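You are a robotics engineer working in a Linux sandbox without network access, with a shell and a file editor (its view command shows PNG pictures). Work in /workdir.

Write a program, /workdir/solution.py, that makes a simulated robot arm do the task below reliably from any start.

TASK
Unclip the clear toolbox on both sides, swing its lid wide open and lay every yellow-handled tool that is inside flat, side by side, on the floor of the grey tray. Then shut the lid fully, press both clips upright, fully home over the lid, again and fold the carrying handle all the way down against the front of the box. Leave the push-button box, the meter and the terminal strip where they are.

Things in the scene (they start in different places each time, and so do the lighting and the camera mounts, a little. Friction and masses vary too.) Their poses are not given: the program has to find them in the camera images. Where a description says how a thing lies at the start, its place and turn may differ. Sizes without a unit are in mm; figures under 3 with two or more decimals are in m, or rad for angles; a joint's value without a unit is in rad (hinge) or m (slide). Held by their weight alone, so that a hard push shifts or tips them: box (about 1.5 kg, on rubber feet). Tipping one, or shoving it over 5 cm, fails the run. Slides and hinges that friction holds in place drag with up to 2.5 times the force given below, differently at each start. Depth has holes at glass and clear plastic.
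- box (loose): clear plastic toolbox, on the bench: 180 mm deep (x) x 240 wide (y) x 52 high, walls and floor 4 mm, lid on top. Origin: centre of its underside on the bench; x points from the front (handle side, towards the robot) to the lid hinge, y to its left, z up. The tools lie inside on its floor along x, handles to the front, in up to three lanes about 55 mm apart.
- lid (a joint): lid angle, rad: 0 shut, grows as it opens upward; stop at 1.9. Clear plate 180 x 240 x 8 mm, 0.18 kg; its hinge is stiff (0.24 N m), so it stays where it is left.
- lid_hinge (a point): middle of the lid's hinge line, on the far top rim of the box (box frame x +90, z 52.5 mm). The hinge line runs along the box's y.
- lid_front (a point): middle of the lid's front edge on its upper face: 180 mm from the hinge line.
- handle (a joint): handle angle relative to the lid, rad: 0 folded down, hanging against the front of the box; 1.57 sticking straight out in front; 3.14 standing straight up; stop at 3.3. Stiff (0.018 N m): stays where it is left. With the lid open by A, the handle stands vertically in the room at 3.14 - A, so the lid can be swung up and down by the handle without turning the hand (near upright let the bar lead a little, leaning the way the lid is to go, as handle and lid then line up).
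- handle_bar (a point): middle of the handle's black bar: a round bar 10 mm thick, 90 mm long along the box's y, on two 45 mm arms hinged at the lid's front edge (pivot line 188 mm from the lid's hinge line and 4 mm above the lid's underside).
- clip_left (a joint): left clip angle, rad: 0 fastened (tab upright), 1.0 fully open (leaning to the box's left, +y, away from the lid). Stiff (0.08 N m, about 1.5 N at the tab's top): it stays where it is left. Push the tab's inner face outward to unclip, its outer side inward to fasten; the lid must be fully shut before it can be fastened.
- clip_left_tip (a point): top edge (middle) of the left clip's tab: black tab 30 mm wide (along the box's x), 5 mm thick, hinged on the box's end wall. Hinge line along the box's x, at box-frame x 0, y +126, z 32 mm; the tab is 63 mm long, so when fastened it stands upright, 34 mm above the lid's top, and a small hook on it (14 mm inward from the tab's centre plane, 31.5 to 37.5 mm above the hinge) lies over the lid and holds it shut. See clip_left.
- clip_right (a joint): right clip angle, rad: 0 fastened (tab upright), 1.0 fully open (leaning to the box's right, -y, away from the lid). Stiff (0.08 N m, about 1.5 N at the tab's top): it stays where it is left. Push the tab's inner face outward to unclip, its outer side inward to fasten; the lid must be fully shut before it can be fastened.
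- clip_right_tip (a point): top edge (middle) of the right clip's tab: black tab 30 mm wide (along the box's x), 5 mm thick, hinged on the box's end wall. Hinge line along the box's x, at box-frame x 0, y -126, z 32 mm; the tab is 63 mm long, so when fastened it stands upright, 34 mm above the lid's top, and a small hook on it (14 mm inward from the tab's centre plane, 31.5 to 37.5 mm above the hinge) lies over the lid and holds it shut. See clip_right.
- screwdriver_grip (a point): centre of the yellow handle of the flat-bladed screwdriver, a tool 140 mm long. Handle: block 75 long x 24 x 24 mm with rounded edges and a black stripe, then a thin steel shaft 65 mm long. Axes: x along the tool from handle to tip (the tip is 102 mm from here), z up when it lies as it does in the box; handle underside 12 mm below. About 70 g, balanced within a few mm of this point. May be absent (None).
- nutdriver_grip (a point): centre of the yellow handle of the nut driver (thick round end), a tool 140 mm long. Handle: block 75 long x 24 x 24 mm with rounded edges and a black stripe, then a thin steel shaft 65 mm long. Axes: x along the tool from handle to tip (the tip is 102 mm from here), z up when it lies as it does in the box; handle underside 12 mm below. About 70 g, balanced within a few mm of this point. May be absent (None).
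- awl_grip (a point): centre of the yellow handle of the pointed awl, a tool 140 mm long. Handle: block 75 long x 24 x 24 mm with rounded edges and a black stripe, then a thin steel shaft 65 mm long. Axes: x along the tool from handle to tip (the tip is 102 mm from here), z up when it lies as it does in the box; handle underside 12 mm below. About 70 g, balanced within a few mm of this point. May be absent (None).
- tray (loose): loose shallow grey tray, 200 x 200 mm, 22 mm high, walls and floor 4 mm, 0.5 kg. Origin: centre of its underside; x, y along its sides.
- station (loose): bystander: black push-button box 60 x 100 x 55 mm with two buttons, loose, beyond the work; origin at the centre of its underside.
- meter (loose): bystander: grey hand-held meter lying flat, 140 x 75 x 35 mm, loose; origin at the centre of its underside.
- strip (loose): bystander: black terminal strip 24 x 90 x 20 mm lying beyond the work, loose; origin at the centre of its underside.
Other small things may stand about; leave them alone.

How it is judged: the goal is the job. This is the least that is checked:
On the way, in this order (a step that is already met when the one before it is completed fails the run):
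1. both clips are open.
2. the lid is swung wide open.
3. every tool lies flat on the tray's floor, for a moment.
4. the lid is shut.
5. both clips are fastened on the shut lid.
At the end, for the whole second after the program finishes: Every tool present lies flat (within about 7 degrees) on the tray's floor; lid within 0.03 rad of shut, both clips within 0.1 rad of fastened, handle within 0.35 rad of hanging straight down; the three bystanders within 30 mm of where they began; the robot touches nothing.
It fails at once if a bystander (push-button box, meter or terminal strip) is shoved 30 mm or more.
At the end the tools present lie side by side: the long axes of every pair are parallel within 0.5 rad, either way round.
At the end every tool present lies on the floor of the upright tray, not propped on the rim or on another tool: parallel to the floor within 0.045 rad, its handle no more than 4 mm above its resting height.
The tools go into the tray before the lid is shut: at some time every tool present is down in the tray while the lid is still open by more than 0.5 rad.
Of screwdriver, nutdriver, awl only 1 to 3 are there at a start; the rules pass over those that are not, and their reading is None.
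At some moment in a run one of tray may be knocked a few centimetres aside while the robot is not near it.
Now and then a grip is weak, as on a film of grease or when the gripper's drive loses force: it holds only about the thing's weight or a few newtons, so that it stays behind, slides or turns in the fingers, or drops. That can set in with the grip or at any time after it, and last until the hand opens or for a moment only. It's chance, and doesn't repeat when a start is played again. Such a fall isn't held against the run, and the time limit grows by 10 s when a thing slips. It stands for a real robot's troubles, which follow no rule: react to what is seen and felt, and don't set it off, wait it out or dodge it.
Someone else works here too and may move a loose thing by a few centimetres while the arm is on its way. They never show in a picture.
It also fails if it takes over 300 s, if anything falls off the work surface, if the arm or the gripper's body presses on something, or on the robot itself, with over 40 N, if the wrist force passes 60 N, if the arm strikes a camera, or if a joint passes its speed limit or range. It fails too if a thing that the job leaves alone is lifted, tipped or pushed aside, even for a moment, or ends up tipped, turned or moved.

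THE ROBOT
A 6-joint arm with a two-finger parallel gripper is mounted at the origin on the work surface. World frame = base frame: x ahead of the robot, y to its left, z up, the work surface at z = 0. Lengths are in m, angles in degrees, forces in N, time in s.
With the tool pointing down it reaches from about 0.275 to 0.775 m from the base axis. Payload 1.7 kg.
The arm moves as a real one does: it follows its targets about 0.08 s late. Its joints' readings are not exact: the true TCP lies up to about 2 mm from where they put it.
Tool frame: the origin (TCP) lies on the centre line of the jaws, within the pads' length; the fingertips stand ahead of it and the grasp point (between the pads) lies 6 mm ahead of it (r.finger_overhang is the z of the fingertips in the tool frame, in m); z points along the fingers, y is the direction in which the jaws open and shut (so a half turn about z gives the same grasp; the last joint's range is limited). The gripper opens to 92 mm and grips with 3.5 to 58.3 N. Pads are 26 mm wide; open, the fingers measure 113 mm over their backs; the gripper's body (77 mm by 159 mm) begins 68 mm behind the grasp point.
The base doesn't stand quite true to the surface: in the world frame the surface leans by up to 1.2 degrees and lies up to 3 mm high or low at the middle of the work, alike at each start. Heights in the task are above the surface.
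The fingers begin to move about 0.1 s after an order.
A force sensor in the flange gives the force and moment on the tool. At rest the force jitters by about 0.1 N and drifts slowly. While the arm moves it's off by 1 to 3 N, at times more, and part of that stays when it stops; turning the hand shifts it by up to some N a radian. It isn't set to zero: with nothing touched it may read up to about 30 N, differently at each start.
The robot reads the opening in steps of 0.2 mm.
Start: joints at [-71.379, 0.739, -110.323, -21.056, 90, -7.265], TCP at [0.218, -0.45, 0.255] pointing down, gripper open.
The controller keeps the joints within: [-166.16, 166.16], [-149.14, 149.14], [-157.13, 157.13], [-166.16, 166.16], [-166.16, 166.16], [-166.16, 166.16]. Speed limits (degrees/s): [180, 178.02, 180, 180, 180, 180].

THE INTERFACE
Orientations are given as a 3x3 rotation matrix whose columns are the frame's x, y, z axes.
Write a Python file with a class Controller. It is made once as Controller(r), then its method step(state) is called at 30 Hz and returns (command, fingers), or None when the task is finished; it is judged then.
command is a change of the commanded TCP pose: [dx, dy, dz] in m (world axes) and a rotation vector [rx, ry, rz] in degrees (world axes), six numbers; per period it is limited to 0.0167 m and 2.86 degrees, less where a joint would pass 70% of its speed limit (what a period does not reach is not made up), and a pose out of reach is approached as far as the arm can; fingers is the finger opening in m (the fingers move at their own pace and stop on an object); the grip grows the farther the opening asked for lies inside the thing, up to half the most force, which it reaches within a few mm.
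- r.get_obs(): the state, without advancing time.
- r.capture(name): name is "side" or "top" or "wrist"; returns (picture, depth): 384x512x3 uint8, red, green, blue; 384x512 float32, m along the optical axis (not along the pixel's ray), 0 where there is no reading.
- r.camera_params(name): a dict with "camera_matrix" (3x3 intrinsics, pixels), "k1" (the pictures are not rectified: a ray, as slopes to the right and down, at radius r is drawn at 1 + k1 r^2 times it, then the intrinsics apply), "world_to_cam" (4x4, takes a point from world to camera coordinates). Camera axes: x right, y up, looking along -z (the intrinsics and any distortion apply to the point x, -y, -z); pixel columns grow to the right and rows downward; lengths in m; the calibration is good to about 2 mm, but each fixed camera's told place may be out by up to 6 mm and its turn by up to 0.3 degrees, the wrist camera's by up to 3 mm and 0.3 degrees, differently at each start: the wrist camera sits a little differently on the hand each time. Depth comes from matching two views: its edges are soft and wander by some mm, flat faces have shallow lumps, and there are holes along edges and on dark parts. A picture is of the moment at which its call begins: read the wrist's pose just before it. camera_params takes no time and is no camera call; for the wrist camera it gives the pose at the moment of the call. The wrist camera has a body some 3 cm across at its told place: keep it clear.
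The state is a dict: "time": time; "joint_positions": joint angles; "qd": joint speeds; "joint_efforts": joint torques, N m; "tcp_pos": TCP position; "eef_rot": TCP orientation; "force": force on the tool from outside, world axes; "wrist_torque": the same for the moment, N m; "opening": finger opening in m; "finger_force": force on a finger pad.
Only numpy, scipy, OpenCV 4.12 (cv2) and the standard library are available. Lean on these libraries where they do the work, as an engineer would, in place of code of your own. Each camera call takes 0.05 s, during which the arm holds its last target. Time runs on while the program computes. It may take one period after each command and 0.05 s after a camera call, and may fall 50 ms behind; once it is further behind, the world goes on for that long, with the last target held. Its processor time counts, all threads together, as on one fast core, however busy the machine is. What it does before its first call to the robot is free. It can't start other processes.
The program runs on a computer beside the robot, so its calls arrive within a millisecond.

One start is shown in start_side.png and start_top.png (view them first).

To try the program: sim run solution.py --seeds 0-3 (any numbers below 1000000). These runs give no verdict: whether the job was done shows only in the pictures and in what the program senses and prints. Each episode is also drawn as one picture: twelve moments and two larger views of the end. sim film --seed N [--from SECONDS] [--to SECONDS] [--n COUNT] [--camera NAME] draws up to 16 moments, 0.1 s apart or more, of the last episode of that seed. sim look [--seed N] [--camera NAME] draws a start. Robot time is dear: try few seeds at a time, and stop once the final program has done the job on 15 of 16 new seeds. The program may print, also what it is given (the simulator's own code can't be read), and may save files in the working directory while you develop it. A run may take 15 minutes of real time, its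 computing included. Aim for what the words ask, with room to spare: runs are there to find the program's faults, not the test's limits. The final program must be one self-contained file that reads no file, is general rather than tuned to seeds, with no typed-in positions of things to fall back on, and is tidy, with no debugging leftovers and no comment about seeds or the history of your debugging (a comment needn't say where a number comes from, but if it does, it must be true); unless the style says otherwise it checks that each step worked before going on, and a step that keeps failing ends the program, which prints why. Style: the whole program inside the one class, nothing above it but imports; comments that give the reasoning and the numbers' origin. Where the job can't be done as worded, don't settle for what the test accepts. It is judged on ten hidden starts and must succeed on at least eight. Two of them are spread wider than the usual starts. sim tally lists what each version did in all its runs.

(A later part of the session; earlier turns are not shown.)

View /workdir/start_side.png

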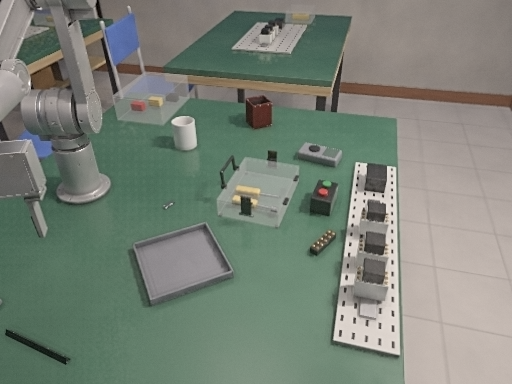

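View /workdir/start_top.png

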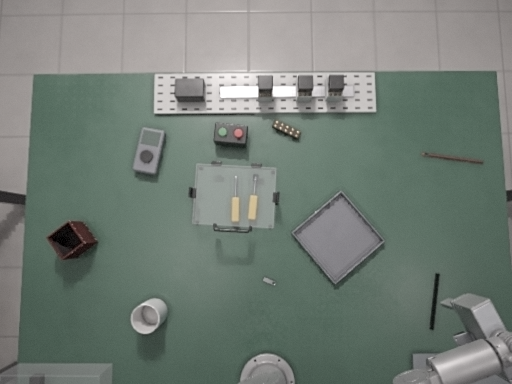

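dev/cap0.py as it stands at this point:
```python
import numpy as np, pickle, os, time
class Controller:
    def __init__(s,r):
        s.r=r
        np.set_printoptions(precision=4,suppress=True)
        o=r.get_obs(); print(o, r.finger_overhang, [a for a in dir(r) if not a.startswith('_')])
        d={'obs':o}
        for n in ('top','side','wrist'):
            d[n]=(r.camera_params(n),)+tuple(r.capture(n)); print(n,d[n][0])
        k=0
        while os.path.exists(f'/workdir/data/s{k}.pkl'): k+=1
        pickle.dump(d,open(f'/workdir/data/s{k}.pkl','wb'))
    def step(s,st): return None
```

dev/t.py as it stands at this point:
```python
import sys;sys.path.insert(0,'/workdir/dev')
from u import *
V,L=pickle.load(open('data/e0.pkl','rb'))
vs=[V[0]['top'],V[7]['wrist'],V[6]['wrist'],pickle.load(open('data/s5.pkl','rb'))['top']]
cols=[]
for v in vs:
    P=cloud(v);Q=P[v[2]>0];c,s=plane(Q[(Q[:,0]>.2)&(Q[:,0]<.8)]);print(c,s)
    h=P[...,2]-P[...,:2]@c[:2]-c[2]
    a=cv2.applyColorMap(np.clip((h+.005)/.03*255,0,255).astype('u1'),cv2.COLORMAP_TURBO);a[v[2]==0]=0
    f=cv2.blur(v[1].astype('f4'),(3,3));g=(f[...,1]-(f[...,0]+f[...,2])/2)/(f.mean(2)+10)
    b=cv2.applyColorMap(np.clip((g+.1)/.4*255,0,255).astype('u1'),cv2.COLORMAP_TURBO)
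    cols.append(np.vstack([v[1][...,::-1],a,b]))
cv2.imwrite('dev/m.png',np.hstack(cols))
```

```bash
cd /workdir; cat > solution.py <<'E'
from itertools import combinations
from types import SimpleNamespace

import cv2
import numpy as np
from scipy.optimize import least_squares
from scipy.spatial.transform import Rotation


class Controller:
    """Unclips the toolbox, opens it, lays its tools in the tray and shuts it again.

    The job is one generator that yields a command per period. Every stage is a loop of
    "look, act on what is not yet right", so a slip or a moved thing only costs a further turn.
    Lengths are in m, angles in rad, forces in N. Poses are 4x4 matrices; the hand's pose is
    that of the point midway between the fingertips.
    """

    class Failure(Exception):
        """A step keeps failing; the message says which."""

    DT = 1 / 30
    TRIES = 5

    # The box, in its own frame, from the task's description.
    HINGE = np.array([0.090, 0.0, 0.0525])
    LID_TOP = 0.0605
    CLIP_Y, CLIP_Z, CLIP_LENGTH = 0.126, 0.032, 0.063
    # Wide open, yet 0.1 rad (19 mm at the handle) short of the stop, where a push would tip the box.
    LID_OPEN = 1.8
    # Lid and handle are a two-link chain that is stretched straight at a handle angle of 1.57.
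    # Well above that, an error in the bar's place only turns the hinges and makes no force.
    HANDLE_BENT = 2.4

    # The hand: the fingers are (113 - 92) / 2 mm thick and their pads 26 mm wide.
    FINGER, PAD, WIDE = 0.0105, 0.026, 0.092
    FINGERS_DOWN = np.diag([1.0, -1.0, -1.0])

    CELL = 0.002  # of the maps that are drawn from above

    def __init__(self, r):
        self.r = r
        self.state = r.get_obs()
        self.forces = [self.state["force"]] * 6
        self.target = self.measured()
        self.fingers = self.WIDE
        self.slopes = {name: self.pixel_slopes(name) for name in ("top", "wrist")}
        self.bench = np.zeros(3)  # the surface is z = bench . (x, y, 1)
        self.camera_lift = 0.0  # corrects the wrist camera's heights once the lid has been touched
        self.box = self.tray = None
        self.lid, self.handle = 0.0, np.pi
        self.tool_count = 0
        self.job = self.run()

    def step(self, state):
        self.state = state
        self.forces = self.forces[1:] + [state["force"]]
        try:
            return next(self.job, None)
        except self.Failure as failure:
            print(f"Stopped at {state['time']:.0f} s: {failure}")
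            return None

    def run(self):
        self.find_box_and_tray()
        yield from self.gauge_heights()
        yield from self.set_clips(fastened=False)
        yield from self.open_lid()
        yield from self.count_tools()
        yield from self.fill_tray()
        yield from self.shut_lid()
        yield from self.set_clips(fastened=True)
        yield from self.fold_handle()
        yield from self.fill_tray()  # the tray may have been knocked since it was filled
        print(f"Done at {self.state['time']:.0f} s with {self.tool_count} tool(s) in the tray.")

    # ------------------------------------------------------------------ geometry

    @staticmethod
    def pose(rotation, position):
        pose = np.eye(4)
        pose[:3, :3], pose[:3, 3] = rotation, position
        return pose

    @staticmethod
    def turn(axis, angle):
        return Rotation.from_euler(axis, angle).as_matrix()

    @staticmethod
    def to_world(frame, points):
        return np.asarray(points) @ frame[:3, :3].T + frame[:3, 3]

    @staticmethod
    def to_local(frame, points):
        return (np.asarray(points) - frame[:3, 3]) @ frame[:3, :3]

    @staticmethod
    def heading(frame):
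        return np.arctan2(frame[1, 0], frame[0, 0])

    @staticmethod
    def bearing(frame):
        return np.arctan2(frame[1, 3], frame[0, 3])

    @staticmethod
    def wrap(angle, period=2 * np.pi):
        return (angle + period / 2) % period - period / 2

    def on_bench(self, x, y, heading):
        """The frame of a thing that stands on the (slightly leaning) surface."""
        lean = Rotation.from_rotvec([self.bench[1], -self.bench[0], 0]).as_matrix()
        return self.pose(lean @ self.turn("z", heading), [x, y, self.bench @ [x, y, 1]])

    def bar(self, lid, handle):
        """The middle of the handle's bar in the box's frame."""
        pivot = self.HINGE + self.turn("y", lid) @ [-0.188, 0, 0.004]
        return pivot - 0.045 * np.array([np.sin(lid + handle), 0, np.cos(lid + handle)])

    def hand(self, frame, point, yaw=0.0, depth=0.0, lean=None):
        """The hand pointing down, with `point` of `frame` lying `depth` inside its fingertips.

        Unless `lean` is given, it leans about the frame's y no more than reach demands.
        """
        def leaning(angle):
            rotation = self.turn("y", -angle) @ self.turn("z", yaw) @ self.FINGERS_DOWN
            return frame @ self.pose(rotation, point + depth * rotation[:, 2])

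        return leaning(self.least_lean(leaning) if lean is None else lean)

    def least_lean(self, leaning):
        """The smallest angle for which the pose leaning(angle) is within easy reach."""
        angles = sorted(np.radians(np.arange(-20, 46, 2.5)), key=abs)
        return next((a for a in angles if self.in_reach(leaning(a))), 0.0)

    def in_reach(self, pose):
        """Whether the elbow is neither nearly straight nor nearly folded in this pose.

        The link lengths were fitted to the joint readings: the shoulder is 260 mm high and 63 mm
        aside, joint 5 lies 207 mm behind the TCP and 199 mm from joint 4, and the two long links
        add up to 629 mm.
        """
        joint5 = pose[:3, 3] - (0.207 + self.r.finger_overhang) * pose[:3, 2]
        outward = joint5[:2] / np.linalg.norm(joint5[:2])
        pitch = np.arctan2(pose[:2, 2] @ outward, -pose[2, 2])
        radius = np.sqrt(max(joint5[:2] @ joint5[:2] - 0.063 ** 2, 0.0))
        span = np.hypot(radius - 0.199 * np.cos(pitch), joint5[2] - 0.199 * np.sin(pitch) - 0.260)
        return 0.145 < span < 0.600

    def clearance(self, pose):
        """The room between a hand with a tool in it and the open lid and clips."""
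        # Outline corners in the hand's frame, whose z runs down the fingers: the fingers around a
        # handle, the shaft's tip (either way round), the body, and the camera.
        def outline(x, y, z):
            return [(a, b, z) for a in np.linspace(-x, x, 3) for b in np.linspace(-y, y, 7)]

        points = np.array(outline(0.013, 0.033, 0.0) + outline(0.038, 0.080, -0.079)
                          + [(x, 0, 0) for x in np.linspace(-0.102, 0.102, 9)]
                          + [(0.088, y, -0.146) for y in (-0.012, 0.02)])
        points = self.to_local(self.box, self.to_world(pose, points))
        blocks = [([-0.015, -0.182, 0], [0.015, 0.182, 0.070])]
        if self.lid > 0.5:
            blocks += [([0.085, -0.120, 0], [0.142, 0.120, 0.240]),
                       ([0.120, -0.055, 0], [0.180, 0.055, 0.265])]
        return min(np.linalg.norm(points - np.clip(points, low, high), axis=1).min()
                   for low, high in blocks)

    # ------------------------------------------------------------------ motion

    def measured(self):
        rotation = self.state["eef_rot"]
        return self.pose(rotation, self.state["tcp_pos"] + self.r.finger_overhang * rotation[:, 2])

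    def command(self, pose):
        """The order that takes the commanded pose to `pose`."""
        old, self.target = self.target, pose
        shift = pose[:3, 3] - old[:3, 3] - self.r.finger_overhang * (pose[:3, 2] - old[:3, 2])
        turn = Rotation.from_matrix(pose[:3, :3] @ old[:3, :3].T).as_rotvec(degrees=True)
        return np.r_[shift, turn], self.fingers

    def wait(self, seconds):
        for _ in range(round(seconds / self.DT)):
            yield self.command(self.target)

    def line(self, start, end):
        """The straight path between two poses, as a function of the share travelled.

        The heading never wraps through "back at the robot", where the last joint's range ends.
        """
        a, b = (Rotation.from_matrix(p[:3, :3] @ self.FINGERS_DOWN).as_euler("ZYX") for p in (start, end))
        return lambda s: self.pose(self.turn("ZYX", a + s * (b - a)) @ self.FINGERS_DOWN,
                                   start[:3, 3] + s * (end[:3, 3] - start[:3, 3]))

    def follow(self, path, speed, limit=None, holding=None):
        """Follows path(0..1) and returns whether it got to the end.

        It stops early when the force changes by `limit` or when holding() says the grip is lost.
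        """
        samples = [path(s) for s in np.linspace(0, 1, 9)]
        length = sum(np.linalg.norm(b[:3, 3] - a[:3, 3]) for a, b in zip(samples, samples[1:]))
        angle = Rotation.from_matrix(samples[-1][:3, :3] @ samples[0][:3, :3].T).magnitude()
        # 1.3 rad/s keeps the joints clear of the speed at which the robot clips a command.
        cruise = int(max(length / speed, angle / 1.3) / self.DT) + 1
        ramp = np.hanning(5 + int(40 * speed))
        pace = np.convolve(np.ones(cruise), ramp)
        shares = np.r_[np.cumsum(pace) / pace.sum(), 1, 1, 1]  # the arm trails by 3 periods
        zero = np.mean(self.forces, axis=0)
        for share in shares:
            yield self.command(path(share))
            pressed = limit and np.linalg.norm(np.mean(self.forces[-2:], axis=0) - zero) > limit
            if pressed or (holding and not holding()):
                yield self.command(self.measured())
                return False
        return True

    def move(self, pose, speed=0.3, limit=None, holding=None):
        return (yield from self.follow(self.line(self.target, pose), speed, limit, holding))

    def settle(self):
        """Comes to rest, and makes up for whatever the robot left out of the commands."""
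        yield from self.wait(0.2)
        goal, actual = self.target, self.measured()
        if np.abs(goal - actual)[:3, 3].max() > 0.002 or np.abs(goal - actual).max() > 0.01:
            self.target = actual
            yield from self.move(goal, 0.1)
            yield from self.wait(0.2)

    def raised(self, pose, height):
        """`pose` moved straight up or down to `height` above the surface."""
        pose = pose.copy()
        pose[2, 3] = height + self.bench @ [pose[0, 3], pose[1, 3], 1]
        return pose

    def rise(self, height, holding=None):
        return (yield from self.move(self.raised(self.target, height), 0.15, holding=holding))

    def travel(self, goal, holding=None):
        """Goes to `goal` by the first route that clears the lid: straight, round it, or over it."""
        start = self.target
        ends = self.to_local(self.box, [start[:3, 3], goal[:3, 3]])
        outer = ends[np.argmax(np.abs(ends[:, 1]))]
        # Beside the box's front half, where the hand can turn without reaching the lid.
        corner = [-0.045, np.sign(outer[1]) * max(abs(outer[1]), 0.240), ends[:, 2].max()]
        routes = [[goal], [self.hand(self.box, corner), goal]]
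        room = min(0.025, self.clearance(start) - 0.002, self.clearance(goal) - 0.002)

        def is_clear(route):
            legs = [self.line(a, b) for a, b in zip([start] + route, route)]
            return all(self.clearance(leg(s)) > room for leg in legs for s in np.linspace(0, 1, 16))

        over = [self.raised(start, 0.31), self.raised(goal, 0.31), goal]
        for pose in next(filter(is_clear, routes), over):
            if not (yield from self.move(pose, holding=holding)):
                return False
        yield from self.settle()
        return holding is None or holding()

    def set_fingers(self, opening):
        """Moves the fingers and waits until they stand."""
        self.fingers = opening
        yield from self.wait(0.2)
        for _ in range(60):
            before = self.state["opening"]
            yield from self.wait(0.1)
            if abs(self.state["opening"] - before) < 0.0003:
                return

    # ------------------------------------------------------------------ seeing

    def pixel_slopes(self, name):
        """For each pixel, its ray in the camera's frame, at unit depth."""
        params = self.r.camera_params(name)
        pixels = np.mgrid[:384, :512][::-1].reshape(2, -1).T.astype(np.float32)
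        xy = cv2.undistortPoints(pixels, params["camera_matrix"], np.array([params["k1"], 0, 0, 0]))
        xy = xy.reshape(384, 512, 2)
        return np.dstack([xy[..., 0], -xy[..., 1], -np.ones((384, 512))])

    def view(self, name):
        """Takes a picture, and fits the surface to it so that heights are as this picture has them."""
        params = self.r.camera_params(name)
        colour, depth = self.r.capture(name)
        camera = np.linalg.inv(params["world_to_cam"])
        own = np.zeros(depth.shape, bool)
        if name == "wrist":
            camera[2, 3] += self.camera_lift
            # The fingertips are at a depth of 0.175; the margin takes in the soft edges.
            own = cv2.dilate(np.uint8((depth > 0) & (depth < 0.18)), np.ones((15, 15))) > 0
        points = self.to_world(camera, self.slopes[name] * depth[..., None])
        valid = (depth > 0) & ~own

        ground = points[::4, ::4][valid[::4, ::4]]
        ground = ground[np.hypot(ground[:, 0], ground[:, 1]) < 0.9]
        if self.tray is not None:  # its floor is only 4 mm up and would pass for the surface
            ground = ground[np.abs(self.to_local(self.tray, ground)[:, :2]).max(axis=1) > 0.11]
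        basis = np.c_[ground[:, :2], np.ones(len(ground))]
        for band in (0.02, 0.008, 0.004, 0.003, 0.002):
            near = np.abs(ground[:, 2] - basis @ self.bench) < band
            if near.sum() > 300:
                self.bench = np.linalg.lstsq(basis[near], ground[near, 2], rcond=None)[0]
        height = points[..., 2] - points[..., :2] @ self.bench[:2] - self.bench[2]

        # Clear plastic gives no depth. The opening removes the thin holes along edges.
        holes = cv2.morphologyEx(np.uint8(depth == 0), cv2.MORPH_OPEN, np.ones((5, 5)))
        outlines = cv2.findContours(holes, cv2.RETR_EXTERNAL, cv2.CHAIN_APPROX_NONE)[0]
        red, green, blue = colour.astype(np.float32).transpose(2, 0, 1)
        yellow = (green - blue > 0.05 * (red + green + blue) + 4) & (red > 0.97 * green)
        return SimpleNamespace(camera=camera, focal=params["camera_matrix"][0, 0], slopes=self.slopes[name],
                               points=points, height=height, valid=valid, own=own, yellow=yellow,
                               outlines=[o[:, 0] for o in outlines])

    def on_level(self, view, slopes, height):
        """Where rays of the view meet the level `height` above the surface."""
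        origin, rays = view.camera[:3, 3], slopes @ view.camera[:3, :3].T
        normal = np.r_[-self.bench[:2], 1]
        return origin + rays * ((height + self.bench[2] - origin @ normal) / (rays @ normal))[:, None]

    def draw_from_above(self, xy, values, centre, reach):
        """A map, `reach` to each side of `centre`, of the largest value in each cell."""
        size = 2 * int(reach / self.CELL) + 1
        cells = np.rint((xy - centre) / self.CELL).astype(int) + size // 2
        inside = ((cells >= 0) & (cells < size)).all(axis=1)
        grid = np.zeros((size, size), np.float32)
        np.maximum.at(grid, tuple(cells[inside].T), values[inside].astype(np.float32))
        return grid

    def match(self, grid, centre, shape, reach, angles):
        """The best (score, x, y, heading) of the pattern shape(along, across) in a map."""
        steps = int(reach / self.CELL)
        x, y = np.mgrid[-steps:steps + 1, -steps:steps + 1] * self.CELL
        best = (-np.inf, 0, 0, 0)
        for angle in angles:
            cos, sin = np.cos(angle), np.sin(angle)
            pattern = np.float32(shape(np.abs(x * cos + y * sin), np.abs(y * cos - x * sin)))
            scores = cv2.filter2D(grid, -1, pattern / pattern[pattern > 0].sum(), borderType=cv2.BORDER_CONSTANT)
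            cell = np.unravel_index(scores.argmax(), scores.shape)
            best = max(best, (scores[cell], *(centre + (np.array(cell) - len(grid) // 2) * self.CELL), angle))
        return best

    def find_box_and_tray(self):
        """First, rough places from the top camera."""
        view = self.view("top")
        found = []
        for outline in view.outlines:
            rim = self.on_level(view, view.slopes[outline[:, 1], outline[:, 0]], self.LID_TOP)
            (x, y), sides, degrees = cv2.minAreaRect(np.float32(rim[:, :2]))
            misfit = np.abs(np.sort(sides) - [0.18, 0.24]).max()
            if misfit < 0.04 and x > 0.25 and np.hypot(x, y) < 0.85:
                found.append((misfit, x, y, np.radians(degrees + 90 * (sides[0] > sides[1]))))
        if not found:
            raise self.Failure("the top camera shows no toolbox")
        _, x, y, heading = min(found)
        self.box = self.on_bench(x, y, self.wrap(heading, np.pi))  # its front faces the robot
        if not self.fit_tray(view, np.array([0.55, 0.0]), 0.55):
            raise self.Failure("the top camera shows no tray")

    def fit_tray(self, view, centre, reach):
        """Finds the tray by its rim, a thin square ridge, and returns whether it is there."""
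        low = view.valid & ~view.yellow & (view.height < 0.03)
        grid = self.draw_from_above(view.points[low, :2], view.height[low], centre, reach)
        grid = cv2.morphologyEx(grid, cv2.MORPH_CLOSE, np.ones((3, 3)))
        ridges = cv2.morphologyEx(grid, cv2.MORPH_TOPHAT, np.ones((9, 9)))

        def rim(along, across):
            return np.exp(-((np.maximum(along, across) - 0.098) / 0.004) ** 2)

        heading = self.match(ridges, centre, rim, 0.15, np.radians(np.arange(0, 90, 4)))[3]
        score, x, y, heading = self.match(ridges, centre, rim, 0.15, heading + np.radians(np.arange(-3, 4)))
        self.tray_score = score
        if score < 0.004:
            return False
        self.tray = self.on_bench(x, y, heading)
        return True

    def fit_box(self, view):
        """Fits the box's place and the lid's angle to the outline of the hole in the depth picture."""
        if not view.outlines:
            raise self.Failure("the wrist camera shows no toolbox")
        u, v = max(view.outlines, key=cv2.contourArea)[::2].T
        free = ~view.own[v, u] & (u > 2) & (u < 509) & (v > 2) & (v < 381)
        edge = view.slopes[v[free], u[free], :2]
        corners = np.array([(x, y, z) for x in (0, -0.18) for y in (-0.12, 0.12) for z in (0, 1)])
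        body = self.HINGE + corners * [1, 1, -self.HINGE[2]]

        def outside(frame, solid):
            seen = self.to_local(view.camera, self.to_world(frame, solid))
            seen = seen[:, :2] / np.maximum(-seen[:, 2:], 0.01)
            hull = seen[cv2.convexHull(np.float32(seen), returnPoints=False)[:, 0]]
            sides = np.roll(hull, -1, axis=0) - hull
            normals = sides[:, ::-1] * [1, -1] / np.linalg.norm(sides, axis=1, keepdims=True)
            return (edge @ normals.T - (hull * normals).sum(axis=1)).max(axis=1)

        def misfit(guess):
            frame = self.on_bench(*guess[:3])
            lid = self.HINGE + (corners * [1, 1, 0.008]) @ self.turn("y", guess[3]).T
            # In pixels; the outline runs through the hole's last pixels, half a pixel inside it.
            pixels = view.focal * np.minimum(outside(frame, body), outside(frame, lid)) + 0.5
            return np.r_[pixels, 5 * (guess[3] - self.lid)]  # for when the lid is out of sight

        guess = np.r_[self.box[:2, 3], self.heading(self.box), self.lid]
        # Clips, hinges and tools cut into the outline, so the tolerance for outliers narrows in steps.
        for scale in (20, 5, 1):
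            fit = least_squares(misfit, guess, loss="cauchy", f_scale=scale, x_scale=[1, 1, 8, 8], max_nfev=25)
            guess = fit.x
        self.box_fit = np.mean(np.abs(fit.fun) < 2)
        if self.box_fit < 0.4:
            raise self.Failure("the toolbox's outline does not fit its shape")
        self.box, self.lid = self.on_bench(*guess[:3]), guess[3]

    def clip_angle(self, view, side):
        """The angle of the left (+1) or right (-1) clip, from the tab's part above the hook."""
        x, y, z = self.to_local(self.box, view.points[view.valid]).T
        out, up = side * y - self.CLIP_Y, z - self.CLIP_Z
        radius, angle = np.hypot(out, up), np.arctan2(out, up)
        tab = (np.abs(x) < 0.012) & (radius > 0.046) & (radius < 0.064) & (angle > -0.25) & (angle < 1.2)
        if tab.sum() < 10:
            raise self.Failure("a clip cannot be seen")
        return np.median(angle[tab]) + 0.0025 / 0.055  # what shows is the inner face of the 5 mm tab

    def handle_angle(self, view):
        """The handle's angle at which most points between its arms lie on the bar."""
        points = self.to_local(self.box, view.points[view.valid & (view.height > 0.006)])
        points = points[np.abs(points[:, 1]) < 0.035] * [1, 0, 1]
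        eye = self.to_local(self.box, view.camera[:3, 3]) * [1, 0, 1]
        angles = np.arange(-0.2, 3.4, 0.02)
        votes = []
        for angle in angles:
            bar = self.bar(self.lid, angle)
            face = bar + 0.004 * (eye - bar) / np.linalg.norm(eye - bar)
            votes.append(np.exp(-((points - face) ** 2).sum(axis=1) / 0.005 ** 2).sum())
        self.votes = max(votes)
        if max(votes) < 10:
            raise self.Failure("the handle cannot be seen")
        return angles[np.argmax(votes)]

    def find_tools(self, view, centre, reach):
        """The yellow handles near `centre`, each with a frame whose x points to the tool's tip."""
        seen = view.valid & (view.height < 0.12)
        xy, height = view.points[seen, :2], view.height[seen]
        near = np.abs(xy - centre).max(axis=1) < reach + 0.1
        xy, height, yellow = xy[near], height[near], view.yellow[seen][near]
        left = yellow.copy()

        def handle(along, across):
            # The negative border makes handles that touch each other come apart.
            inner, outer = ((along < 0.0375 + m) & (across < 0.012 + m) for m in (0, 0.004))
            return 1.3 * inner - 0.3 * outer

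        tools = []
        while len(tools) < 3:
            grid = self.draw_from_above(xy[left], np.ones(left.sum()), centre, reach)
            grid = cv2.morphologyEx(grid, cv2.MORPH_CLOSE, np.ones((3, 3)))
            score, *middle, heading = self.match(grid, centre, handle, 0.046, np.radians(np.arange(0, 180, 6)))
            if score < 0.45:
                break
            for _ in range(2):
                along, across = ((xy - middle) @ self.turn("z", heading)[:2, :2]).T
                own = left & (np.abs(along) < 0.044) & (np.abs(across) < 0.016)
                top = own & (np.abs(across) < 0.008) & (np.abs(along) < 0.032)
                slope, level = np.polyfit(along[top], height[top], 1)
                upper = own & (height > level + slope * along - 0.008)  # leaves out the sides
                middle = xy[upper].mean(axis=0)
                axis = np.linalg.eigh(np.cov(xy[upper].T))[1][:, 1]
                heading += self.wrap(np.arctan2(axis[1], axis[0]) - heading, np.pi)
            left &= ~own
            # The shaft's top lies 9 mm below the handle's, and goes on from one of its ends.
            shaft = ~yellow & (np.abs(across) < 0.007) & (np.abs(height - level - slope * along + 0.010) < 0.007)
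            ahead, behind = (np.count_nonzero(np.histogram(way * along[shaft], 16, (0.045, 0.093))[0])
                             for way in (1, -1))
            if behind > ahead:
                heading, slope = heading + np.pi, -slope
            tools.append(SimpleNamespace(frame=self.on_bench(*middle, heading), top=level, slope=slope,
                                         dbg=(score, ahead, behind)))
        return tools

    def look_at_box(self, viewpoint):
        """Takes a picture from viewpoint(), a pose that follows the box, and refits the box."""
        self.fingers = self.WIDE  # out of the picture's middle
        for _ in range(self.TRIES):
            before = self.box
            yield from self.travel(viewpoint())
            yield from self.set_fingers(self.WIDE)
            view = self.view("wrist")
            self.fit_box(view)
            if np.linalg.norm(self.box[:3, 3] - before[:3, 3]) < 0.02:
                return view
        raise self.Failure("the toolbox is somewhere else at every look")

    def look_from_above(self):
        """Puts the camera, which sits 72 mm ahead of the fingers, over the box's middle."""
        return (yield from self.look_at_box(lambda: self.hand(self.box, [-0.065, 0, 0.18])))

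    def across_bar(self):
        """The hand's yaw on the box that has the jaws across the bar and joint 6 nearer its middle."""
        return np.pi / 2 if self.heading(self.box) < self.bearing(self.box) else -np.pi / 2

    def look_at_handle(self):
        """Looks from the lid's underside, so that the lid hides the bar at no angle of the handle."""
        def viewpoint():
            yaw = self.across_bar()
            x = np.interp(self.lid, [0, self.LID_OPEN], [-0.130, 0.050])
            z = np.interp(self.lid, [0, 1.0], [0.200, 0.320])
            return self.hand(self.box, [x, -0.02 * np.sign(yaw), z], yaw)

        view = yield from self.look_at_box(viewpoint)
        self.handle = self.handle_angle(view)

    # ------------------------------------------------------------------ clips

    def press_lid(self):
        """Presses the lid's front down with shut fingers; returns how far above shut it stopped."""
        def above(gap):
            return self.hand(self.box, [-0.050, 0, self.LID_TOP + gap])

        self.fingers = 0.0
        yield from self.move(above(0.07))
        yield from self.set_fingers(0.0)
        yield from self.move(above(0.012), 0.06, limit=8)
        yield from self.wait(0.2)
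        # Shutting the lid takes at most 2.5 * 0.24 N m / 0.14 m = 4.3 N.
        if (yield from self.move(above(-0.012), 0.012, limit=9)):
            raise self.Failure("the fingers meet no lid where it was seen")
        gap = self.to_local(self.box, self.target[:3, 3])[2] - self.LID_TOP
        yield from self.rise(0.13)
        return gap

    def gauge_heights(self):
        """Ties the wrist camera's heights to the fingertips by touching the lid while it is clipped."""
        yield from self.look_from_above()
        gap = yield from self.press_lid()
        if abs(gap) > 0.01:
            raise self.Failure("the lid is not felt at the height where it was seen")
        self.camera_lift += gap

    def set_clips(self, fastened):
        for _ in range(2 + self.TRIES):
            view = yield from self.look_from_above()
            angles = {side: self.clip_angle(view, side) for side in (1, -1)}
            wrong = [side for side, angle in angles.items() if (angle > 0.06 if fastened else angle < 0.88)]
            if not wrong:
                return
            self.fingers = 0.0
            yield from (self.fasten if fastened else self.unclip)(wrong[0], angles[wrong[0]])
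        raise self.Failure(f"a clip will not {'fasten' if fastened else 'open'}")

    def push_round(self, path, limit):
        """Lowers the shut fingers to the start of `path`, then pushes along it up to a hard stop."""
        yield from self.move(self.raised(path(0), 0.12))
        yield from self.set_fingers(0.0)
        yield from self.settle()
        if (yield from self.move(path(0), 0.05, limit=6)):
            yield from self.wait(0.2)
            yield from self.follow(path, 0.025, limit)

    def unclip(self, side, angle):
        """The finger's lower edge rides on the tab's inner face, between the hook and the top."""
        def path(share):
            a = np.interp(share, [0, 1], [angle - 0.2, 1.1])
            out = 0.053 * np.sin(a) - 0.0025 * np.cos(a) - self.FINGER
            up = 0.053 * np.cos(a) + 0.0025 * np.sin(a)
            return self.hand(self.box, [0, side * (self.CLIP_Y + out), self.CLIP_Z + up], lean=0)

        # A clip drags with at most 2.5 * 1.5 N; the box needs some 10 N to slide.
        yield from self.push_round(path, limit=7)
        yield from self.move(self.target @ self.pose(np.eye(3), [0, side * 0.004, -0.004]), 0.05)
        yield from self.rise(0.12)

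    def fasten(self, side, angle):
        """The finger's back carries the tab's top edge round.

        The finger climbs a little faster than the edge, so that friction lifts the tab; against a
        finger that only moved inward, the leaning tab would jam.
        """
        def path(share):
            a = np.interp(share, [0, 0.12, 1], [angle, angle, -0.12])
            gap = np.interp(share, [0, 0.12], [0.009, 0])
            out = self.CLIP_LENGTH * np.sin(a) + 0.0025 * np.cos(a) + self.FINGER + gap
            up = self.CLIP_LENGTH * np.cos(a) - np.interp(a, [0, 1], [0.010, 0.018])
            return self.hand(self.box, [0, side * (self.CLIP_Y + out), self.CLIP_Z + up], lean=0)

        yield from self.push_round(path, limit=7)
        yield from self.move(self.target @ self.pose(np.eye(3), [0, -side * 0.006, 0]), 0.05)
        yield from self.rise(0.12)

    # ------------------------------------------------------------------ lid and handle

    def swing(self, stops):
        """Grips the bar and leads it through `stops`, pairs of lid and handle angles."""
        yaw = self.across_bar()
        depth = 0.014  # room for the bar to roll a few mm along the pads as it turns between them
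        stops = np.array([(self.lid, self.handle)] + stops)
        leans = [self.least_lean(lambda a: self.hand(self.box, self.bar(*stop), yaw, depth, a)) for stop in stops]
        # The bar's travel, by the lengths of lid and handle, spaces the stops along the path.
        marks = np.r_[0, np.cumsum(np.abs(np.diff(stops, axis=0)) @ [0.2, 0.045] + 1e-6)]

        def path(share, back=0.0):
            lid, handle, lean = (np.interp(share * marks[-1], marks, v) for v in (*stops.T, leans))
            self.lid, self.handle = lid, handle
            return self.hand(self.box, self.bar(lid, handle), yaw, depth - back, lean)

        def holding():
            # A light grip lets the bar turn between the pads without levering the box about.
            self.fingers += np.clip(2e-5 * (self.state["finger_force"] - 12), -3e-4, 3e-4)
            return self.state["opening"] > 0.007

        self.fingers = 0.036
        yield from self.move(path(0, back=0.035), 0.2)
        yield from self.set_fingers(0.036)
        yield from self.settle()
        if (yield from self.move(path(0), 0.05, limit=6)):
            yield from self.set_fingers(0.0088)
            yield from self.wait(0.2)
            if self.state["finger_force"] > 1:
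                yield from self.follow(path, 0.08, limit=14, holding=holding)
        yield from self.set_fingers(0.030)
        yield from self.move(self.target @ self.pose(np.eye(3), [0, 0, -0.045]), 0.12)

    def open_lid(self):
        for _ in range(self.TRIES):
            yield from self.look_at_handle()
            if self.lid > self.LID_OPEN - 0.1:
                return
            # The handle keeps its attitude in the room until it has come to the bent angle.
            knee = min(self.lid + max(self.handle - self.HANDLE_BENT, 0), self.LID_OPEN)
            yield from self.swing([(knee, self.HANDLE_BENT), (self.LID_OPEN, self.HANDLE_BENT)])
        raise self.Failure("the lid will not swing open")

    def shut_lid(self):
        for _ in range(self.TRIES + 1):
            yield from self.look_at_handle()
            if self.lid > 0.12:
                yield from self.swing([(self.lid, self.HANDLE_BENT), (0.02, self.HANDLE_BENT), (0.02, 1.9)])
            elif (yield from self.press_lid()) < 0.002:  # 0.014 rad, half of what counts as shut
                return
        raise self.Failure("the lid will not shut")

    def fold_handle(self):
        for _ in range(self.TRIES):
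            yield from self.look_at_handle()
            self.lid = 0.0  # it is under the clips
            if self.handle < 0.15:
                return
            if self.handle > 2.2:  # too upright to be pressed down
                yield from self.swing([(0.0, 1.9)])
            else:
                yield from self.push_handle_down()
        raise self.Failure("the handle will not fold down")

    def push_handle_down(self):
        """No finger fits behind the folded bar, so it is pushed: first from above, then from the front."""
        def on_top(share):
            a = np.interp(share, [0, 0.2, 1], [self.handle, self.handle, middle])
            return self.hand(self.box, self.bar(0, a) + [0, 0, np.interp(share, [0, 0.2], [0.017, 0.005])])

        def in_front(share, lift=0.0):
            a = np.interp(share, [0, 0.15, 1], [middle, middle, -0.12])
            gap = np.interp(share, [0, 0.15], [0.007, 0])
            sink = np.interp(a, [0, 0.7], [0.007, 0.005])  # sinking faster than the bar, so as not to jam
            return self.hand(self.box, self.bar(0, a) + [-0.005 - self.PAD / 2 - gap, 0, lift - sink])

        middle = min(self.handle, 0.65)
        self.fingers = 0.0
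        if self.handle > middle:
            yield from self.push_round(on_top, limit=6)
            yield from self.move(self.target @ self.pose(np.eye(3), [0, 0, -0.006]), 0.05)
        else:
            yield from self.move(in_front(0, lift=0.1))
            yield from self.set_fingers(0.0)
        yield from self.move(in_front(0, lift=0.017), 0.08, limit=6)
        if (yield from self.move(in_front(0), 0.03, limit=5)):
            yield from self.wait(0.2)
            yield from self.follow(in_front, 0.02, limit=5)
        yield from self.move(self.target @ self.pose(np.eye(3), [-0.010, 0, -0.003]), 0.05)
        yield from self.rise(0.12)

    # ------------------------------------------------------------------ tools

    def tools_in_box(self):
        view = yield from self.look_from_above()
        tools = [t for t in self.find_tools(view, self.box[:2, 3], 0.18)
                 if (np.abs(self.to_local(self.box, t.frame[:3, 3])[:2]) < [0.09, 0.12]).all()]
        # The one nearest the tray goes first, so that no tool is carried over another.
        tools.sort(key=lambda t: np.linalg.norm(t.frame[:3, 3] - self.tray[:3, 3]))
        return view, tools

    def count_tools(self):
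        self.tool_count = len((yield from self.tools_in_box())[1])
        if not self.tool_count:
            raise self.Failure("no tool is seen in the open box")

    def lies_well(self, tool):
        """Whether a tool lies flat on the tray's floor, along one of its sides."""
        ends = self.to_local(self.tray, self.to_world(tool.frame, [[-0.0375, 0, 0], [0.102, 0, 0]]))
        skew = self.wrap(self.heading(tool.frame) - self.heading(self.tray), np.pi / 2)
        # The handle's top is 4 + 24 mm up when it rests on the floor.
        return np.abs(ends[:, :2]).max() < 0.098 and abs(skew) < 0.2 and tool.top < 0.0315 and abs(tool.slope) < 0.05

    def sort_tray(self, tools):
        """Splits the tools seen at the tray into a row of well-laid, parallel ones and the rest."""
        good = [t for t in tools if self.lies_well(t)]
        rows = [[t for t in good if abs(self.wrap(self.heading(t.frame) - self.heading(lead.frame), np.pi)) < 0.4]
                for lead in good]
        row = max(rows, key=len, default=[])
        return row, [t for t in tools if not any(t is other for other in row)]

    def plan_place(self, row, flipped=False):
        """Where the hand should lay the next tool so that the rest fit too; None if they cannot.

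        `flipped` says that the held tool's tip points away from the camera's side of the hand.
        """
        # Lanes 48 mm apart leave a finger 8 mm of room, and lanes within 60 mm as much at the wall.
        lanes = np.linspace(-0.06, 0.06, 21)
        plans = []
        for quarter in range(4):
            frame = self.tray @ self.pose(self.turn("z", quarter * np.pi / 2), np.zeros(3))
            twist = abs(self.wrap(self.heading(frame) - self.bearing(frame)))
            if twist > 1.9 or (row and abs(self.wrap(self.heading(frame) - self.heading(row[0].frame), np.pi)) > 0.8):
                continue
            # The handle's middle is 32 mm from the tool's.
            poses = [self.hand(frame, [0.032 if flipped else -0.032, y, 0.010], lean=0) for y in lanes]
            room = np.minimum([self.clearance(pose) for pose in poses], 0.025)
            taken = [self.to_local(frame, t.frame[:3, 3])[1] for t in row]
            free = [i for i, y in enumerate(lanes) if room[i] > 0.006 and self.in_reach(poses[i])
                    and all(abs(y - other) > 0.044 for other in taken)]
            for chosen in combinations(free, max(self.tool_count - len(row), 1)):
                chosen = list(chosen)
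                if (np.diff(lanes[chosen]) > 0.047).all():
                    whole = np.r_[lanes[chosen], taken]
                    cost = np.ptp(whole) + 0.5 * abs(whole.mean()) + 0.02 * twist - 5 * room[chosen].min()
                    # The lane farthest from the box is filled first, again to carry over no tool.
                    first = max(chosen, key=lambda i: np.linalg.norm(poses[i][:3, 3] - self.box[:3, 3]))
                    plans.append((cost, poses[first]))
        return min(plans, key=lambda plan: plan[0])[1] if plans else None

    def look_at_tray(self, holding=None):
        """Refits the tray from just above it; returns the picture and the tools in it, or None on a slip."""
        for _ in range(self.TRIES):
            before = self.tray
            heading = self.bearing(before) + self.wrap(self.heading(before) - self.bearing(before), np.pi / 2)
            frame = self.on_bench(*before[:2, 3], heading)
            spots = [self.hand(frame, [-0.035, y, 0.12]) for y in (0, -0.04, 0.04)]
            if not (yield from self.travel(max(spots, key=lambda p: min(self.clearance(p), 0.03)), holding)):
                return None
            view = self.view("wrist")
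            if not self.fit_tray(view, before[:2, 3], 0.22):
                yield from self.stand_aside()
                if not self.fit_tray(self.view("top"), before[:2, 3], 0.35):
                    break
            elif np.linalg.norm(self.tray[:3, 3] - before[:3, 3]) < 0.025:
                return view, self.find_tools(view, self.tray[:2, 3], 0.19)
        raise self.Failure("the tray cannot be found again")

    def stand_aside(self):
        """Draws the arm back to the tray's side of the work, out of the top camera's way."""
        side = np.sign(self.bearing(self.tray) - self.bearing(self.box))
        bearing = self.bearing(self.tray) + 0.75 * side
        yield from self.rise(0.25)
        yield from self.travel(self.hand(self.on_bench(0, 0, bearing), [0.45, 0, 0.28]))

    def find_dropped_tool(self):
        """Searches the bench with the top camera, then looks closely at the yellow patches found."""
        yield from self.stand_aside()
        view = self.view("top")
        count, labels, stats, _ = cv2.connectedComponentsWithStats(np.uint8(view.yellow))
        spots = []
        for label in range(1, count):
            # A handle covers about 200 pixels of this camera; part of it may be hidden.
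            if 50 < stats[label, cv2.CC_STAT_AREA] < 600:
                spot = self.on_level(view, view.slopes[labels == label], 0.02).mean(axis=0)
                in_tray = np.abs(self.to_local(self.tray, spot)[:2]).max() < 0.09
                if spot[0] > 0.15 and 0.28 < np.hypot(*spot[:2]) < 0.85 and not in_tray:
                    spots.append(spot)
        for spot in sorted(spots, key=lambda s: np.linalg.norm(s - self.box[:3, 3])):
            frame = self.on_bench(*spot[:2], np.arctan2(spot[1], spot[0]))
            hover = self.hand(frame, [-0.05, 0, 0.16])
            yield from self.travel(hover if self.clearance(hover) > 0.015 else self.raised(hover, 0.29))
            view = self.view("wrist")
            tools = [t for t in self.find_tools(view, spot[:2], 0.09) if not self.lies_well(t)]
            if tools:
                return view, tools[0]
        raise self.Failure("a dropped tool cannot be found")

    def plan_grasp(self, view, tool):
        """The grasp that reaches deepest past whatever stands beside the handle."""
        walls = [(x, y, 0.052) for x in np.arange(-0.088, 0.089, 0.004) for y in np.arange(-0.118, 0.119, 0.004)
                 if abs(x) > 0.086 or abs(y) > 0.116]  # the camera gives no depth for them
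        points = self.to_local(tool.frame, np.r_[view.points[view.valid], self.to_world(self.box, walls)])
        # The handle's own sides and their soft edges are no obstacle.
        x, y, z = points[(np.abs(points[:, :2]).max(axis=1) < 0.05) & (np.abs(points[:, 1]) > 0.018)].T
        grasps = []
        for yaw in (0, np.pi):
            twist = abs(self.wrap(self.heading(tool.frame) + yaw - self.bearing(tool.frame)))
            for along in (0, 0.012, -0.012, 0.022, -0.022):
                for opening, aside in ((0.046, 0), (0.036, 0), (0.040, 0.005), (0.040, -0.005)):
                    under = (np.abs(x - along) < self.PAD / 2 + 0.002) & (np.abs(y - aside) < opening / 2 + self.FINGER + 0.002)
                    deepest = tool.top + tool.slope * along - 0.018
                    tips = max(deepest, np.sort(np.r_[0, 0, 0, 0, z[under]])[-4] + 0.002)
                    pose = self.hand(tool.frame, [along, aside, tips], yaw, lean=0)
                    cost = (tips - deepest + 0.1 * abs(along) + 0.1 * (0.046 - opening) + 0.001 * twist
                            + (twist > 2.2) + (self.clearance(pose) < 0.003) * 0.02)
                    grasps.append((cost, pose, opening, yaw > 0))
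        return min(grasps, key=lambda grasp: grasp[0])[1:]

    def holds_tool(self):
        return self.state["opening"] > 0.018

    def move_tool(self, view, tool):
        """Takes one tool to the tray. The caller looks afterwards to see what came of it."""
        grasp, opening, flipped = self.plan_grasp(view, tool)
        self.fingers = opening
        yield from self.travel(self.raised(grasp, 0.115))
        yield from self.set_fingers(opening)
        yield from self.move(grasp, 0.06, limit=6)
        yield from self.set_fingers(0.012)  # well inside the 24 mm handle, for the full grip
        yield from self.rise(0.12)
        seen = (yield from self.look_at_tray(self.holds_tool)) if self.holds_tool() else None
        if seen is None:
            yield from self.set_fingers(opening)
            yield from self.wait(0.5)  # for the fallen tool to come to rest
            return False
        row = self.sort_tray(seen[1])[0]
        place = self.plan_place(row, flipped)
        if place is None:
            raise self.Failure("there is no room in the tray for a tool")
        yield from self.travel(self.raised(place, 0.12))
        if (yield from self.move(self.raised(place, 0.02), 0.06, limit=6)):
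            yield from self.wait(0.2)
            yield from self.move(self.raised(place, 0.006), 0.012, limit=3)
        yield from self.set_fingers(0.034)
        yield from self.rise(0.12)
        return True

    def fill_tray(self):
        for _ in range(self.tool_count + self.TRIES + 2):
            self.fingers = self.WIDE
            view, tools = yield from self.look_at_tray()
            row, strays = self.sort_tray(tools)
            if len(row) >= self.tool_count:
                return
            if not strays and row and self.plan_place(row) is None:
                # A tool that fell into the middle of the tray leaves no room for the others.
                strays = [min(row, key=lambda t: np.linalg.norm(t.frame[:3, 3] - self.tray[:3, 3]))]
            if not strays and self.lid > 0.5:
                view, strays = yield from self.tools_in_box()
            if strays:
                tool = max(strays, key=lambda t: t.top > 0.04)  # one that lies on another comes first
            else:
                view, tool = yield from self.find_dropped_tool()
            yield from self.move_tool(view, tool)
        raise self.Failure("the tools will not stay flat and side by side in the tray")
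E
cat > dev/mk.py <<'E'
# builds dev/dbg.py: the solution plus a logging subclass
import sys
src=open('/workdir/solution.py').read().replace('class Controller:','class Base:')
extra=open('/workdir/dev/wrap.py').read()
if len(sys.argv)>1: extra+=open(sys.argv[1]).read()
open('/workdir/dev/dbg.py','w').write(src+extra)
E
cat > dev/wrap.py <<'E'

import pickle, os, sys, traceback
np.set_printoptions(precision=4,suppress=True,linewidth=150)
class Rec:
    def __init__(s,r): s.r=r; s.shots=[]; s.finger_overhang=r.finger_overhang
    def get_obs(s): return s.r.get_obs()
    def camera_params(s,n): return s.r.camera_params(n)
    def capture(s,n):
        p=s.r.camera_params(n); c=s.r.capture(n); s.shots.append([n,p,c[0],c[1],None]); return c
class Controller(Base):
    def __init__(s,r):
        s.log=[]; super().__init__(Rec(r))
    def P(s,*a): print(f"{s.state['time']:6.1f}",*a)
    def step(s,st):
        try: out=super().step(st)
        except Exception: traceback.print_exc(file=sys.stdout); out=None
        s.log.append((st,s.target,s.fingers,s.lid,s.handle,s.box))
        if out is None:
            k=0
            while os.path.exists(f'/workdir/data/r{k}.pkl'): k+=1
            pickle.dump((s.r.shots,s.log),open(f'/workdir/data/r{k}.pkl','wb')); print('saved',k)
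        return out
    def view(s,n):
        pre=(s.state['time'],s.bench,s.camera_lift,s.box,s.tray,s.lid,s.handle)
        v=super().view(n); s.r.shots[-1][4]=pre; return v
    def fit_box(s,v):
        super().fit_box(v); s.P(f'#{len(s.r.shots)-1} box',s.box[:3,3],f'{np.degrees(s.heading(s.box)):.2f} lid {s.lid:.3f} fit {getattr(s,"box_fit",0):.2f}')
    def fit_tray(s,*a):
        o=super().fit_tray(*a); s.P(f'#{len(s.r.shots)-1} tray',o,s.tray[:3,3] if o else '',f'{np.degrees(s.heading(s.tray)) if o else 0:.1f} {getattr(s,"tray_score",0):.4f}'); return o
    def clip_angle(s,v,side):
        a=super().clip_angle(v,side); s.P('   clip',side,round(a,3)); return a
    def handle_angle(s,v):
        a=super().handle_angle(v); s.P('   handle',round(a,3),round(getattr(s,'votes',0))); return a
    def press_lid(s):
        g=yield from super().press_lid(); s.P('   gap',round(g,4)); return g
    def find_tools(s,*a):
        T=super().find_tools(*a)
        for t in T: s.P('   tool',t.frame[:2,3],f'{np.degrees(s.heading(t.frame)):.1f} top {t.top:.4f} slope {t.slope:.3f}',np.array(getattr(t,'dbg',0)),s.lies_well(t))
        return T
    def follow(s,path,speed,limit=None,holding=None):
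        n=len(s.log); z=np.mean(s.forces,axis=0); who=sys._getframe(1).f_code.co_name
        if who=='move': who=sys._getframe(2).f_code.co_name
        ok=yield from super().follow(path,speed,limit,holding)
        if limit or not ok:
            pk=max(np.linalg.norm(l[0]['force']-z) for l in s.log[n:]+[(s.state,)])
            if not ok or pk>3: s.P('      ',who,'end' if ok else 'STOP',f'peak {pk:.1f}/{limit}',s.to_local(s.box,s.measured()[:3,3]),f"open {s.state['opening']:.4f} ff {s.state['finger_force']:.1f}")
        return ok
E
cat > dev/off.py <<'E'
import sys;sys.path.insert(0,'/workdir');sys.path.insert(0,'/workdir/dev')
import pickle,numpy as np,time,cv2
from solution import Controller
np.set_printoptions(precision=4,suppress=True,linewidth=160)
class Fake:
    finger_overhang=.017
    def __init__(s,d): s.d=d
    def get_obs(s): return s.d['obs']
    def camera_params(s,n): return s.d[n][0]
    def capture(s,n): return s.d[n][1:3]
if __name__=='__main__':
  for k in range(8):
    c=Controller(Fake(pickle.load(open(f'data/s{k}.pkl','rb'))));t=time.process_time();c.find_box_and_tray()
    print(c.box[:3,3],np.degrees(c.heading(c.box)),c.tray[:3,3],np.degrees(c.heading(c.tray)),c.tray_score,time.process_time()-t)
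  V=pickle.load(open('data/e0.pkl','rb'))[0]
  f=Fake(V[0]);c=Controller(f);c.find_box_and_tray()
  for k in (1,2,3,4):
    f.d=V[k];t=time.process_time();v=c.view('wrist');t1=time.process_time();c.fit_box(v);print(c.box[:3,3],np.degrees(c.heading(c.box)),c.lid,c.box_fit,c.bench,t1-t,time.process_time()-t)
    if k<3:print(c.clip_angle(v,1),c.clip_angle(v,-1))
    if k!=2:print(c.handle_angle(v),c.votes)
    if k==1:
        P=c.to_local(c.box,v.points[v.valid]);m=(P[:,1]>.19)&(P[:,0]>0);print('meter',np.percentile(P[m,2],[99,99.9]))
  for k in (6,7):
    f.d=V[k];v=c.view('wrist');print(c.fit_tray(v,c.tray[:2,3],.22),c.tray[:3,3],np.degrees(c.heading(c.tray)),c.tray_score)
E
OMP_NUM_THREADS=1 python3 dev/off.py
```

```text
[0.522  0.1384 0.001 ] 5.061165754468882 [ 0.646  -0.26    0.0014] 33.00019501517642 0.005322076 1.977416372
[ 0.5868 -0.1882  0.0116] -0.1390922955079648 [0.712  0.428  0.0059] 72.00123468677388 0.0048593585 1.7773298409999998
[0.5923 0.1251 0.0027] -13.145828917968496 [ 0.48   -0.258   0.0048] 77.00036085528578 0.0053478526 1.7490883720000001
[ 0.4972  0.2801 -0.0014] 20.38029063885564 [ 0.526  -0.21    0.0007] 46.00062612712591 0.005280122 1.847716762000001
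[ 0.5428 -0.2177  0.0013] 21.225182223228117 [0.73   0.36   0.0002] 0.00015655119957256689 0.004903693 1.8884742939999999
[0.4849 0.2263 0.0028] 3.163125564563494 [ 0.44   -0.12    0.0062] 13.998211763178798 0.004874392 1.7988925219999992
[ 0.5567 -0.1002 -0.0019] -18.074383706817695 [ 0.564   0.188  -0.0035] 54.99986520242146 0.0050890837 1.7168748960000002
[ 0.513  -0.2636  0.0034] -1.883060141649978 [0.642  0.18   0.0008] 30.99994800063295 0.004928564 1.8931836180000001
[0.5831 0.122  0.0001] -13.5907329661298 -0.025478927298084895 0.8868360277136259 [-0.0103 -0.0087  0.0072] 0.02090059100000019 0.14150082100000105
0.011029353838340944 0.011684025131816052
2.939999999999998 244.7549431480421
meter [0.0429 0.0436]
[ 0.5833  0.1223 -0.0001] -13.502721729349242 -0.015185381348148147 0.88 [-0.0102 -0.0086  0.0069] 0.0180631180000006 0.07246175099999874
0.0023265214459871272 -0.0056998762989758645
[0.586  0.1187 0.0001] -13.429999067974643 -0.03387647788844025 0.8546511627906976 [-0.0082 -0.0082  0.0059] 0.01869872199999989 0.13537127500000068
2.959999999999998 192.8607584810561
[0.5856 0.1254 0.0002] -13.673427570245456 -0.036907124927170326 0.9047619047619048 [-0.01   -0.0067  0.0068] 0.02054663499999876 0.07883143099999756
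2.959999999999998 161.71356054602703
True [ 0.47   -0.256   0.0026] 76.00256391814042 0.008364294
True [ 0.47   -0.254   0.0029] 76.00240747390379 0.007642615
```

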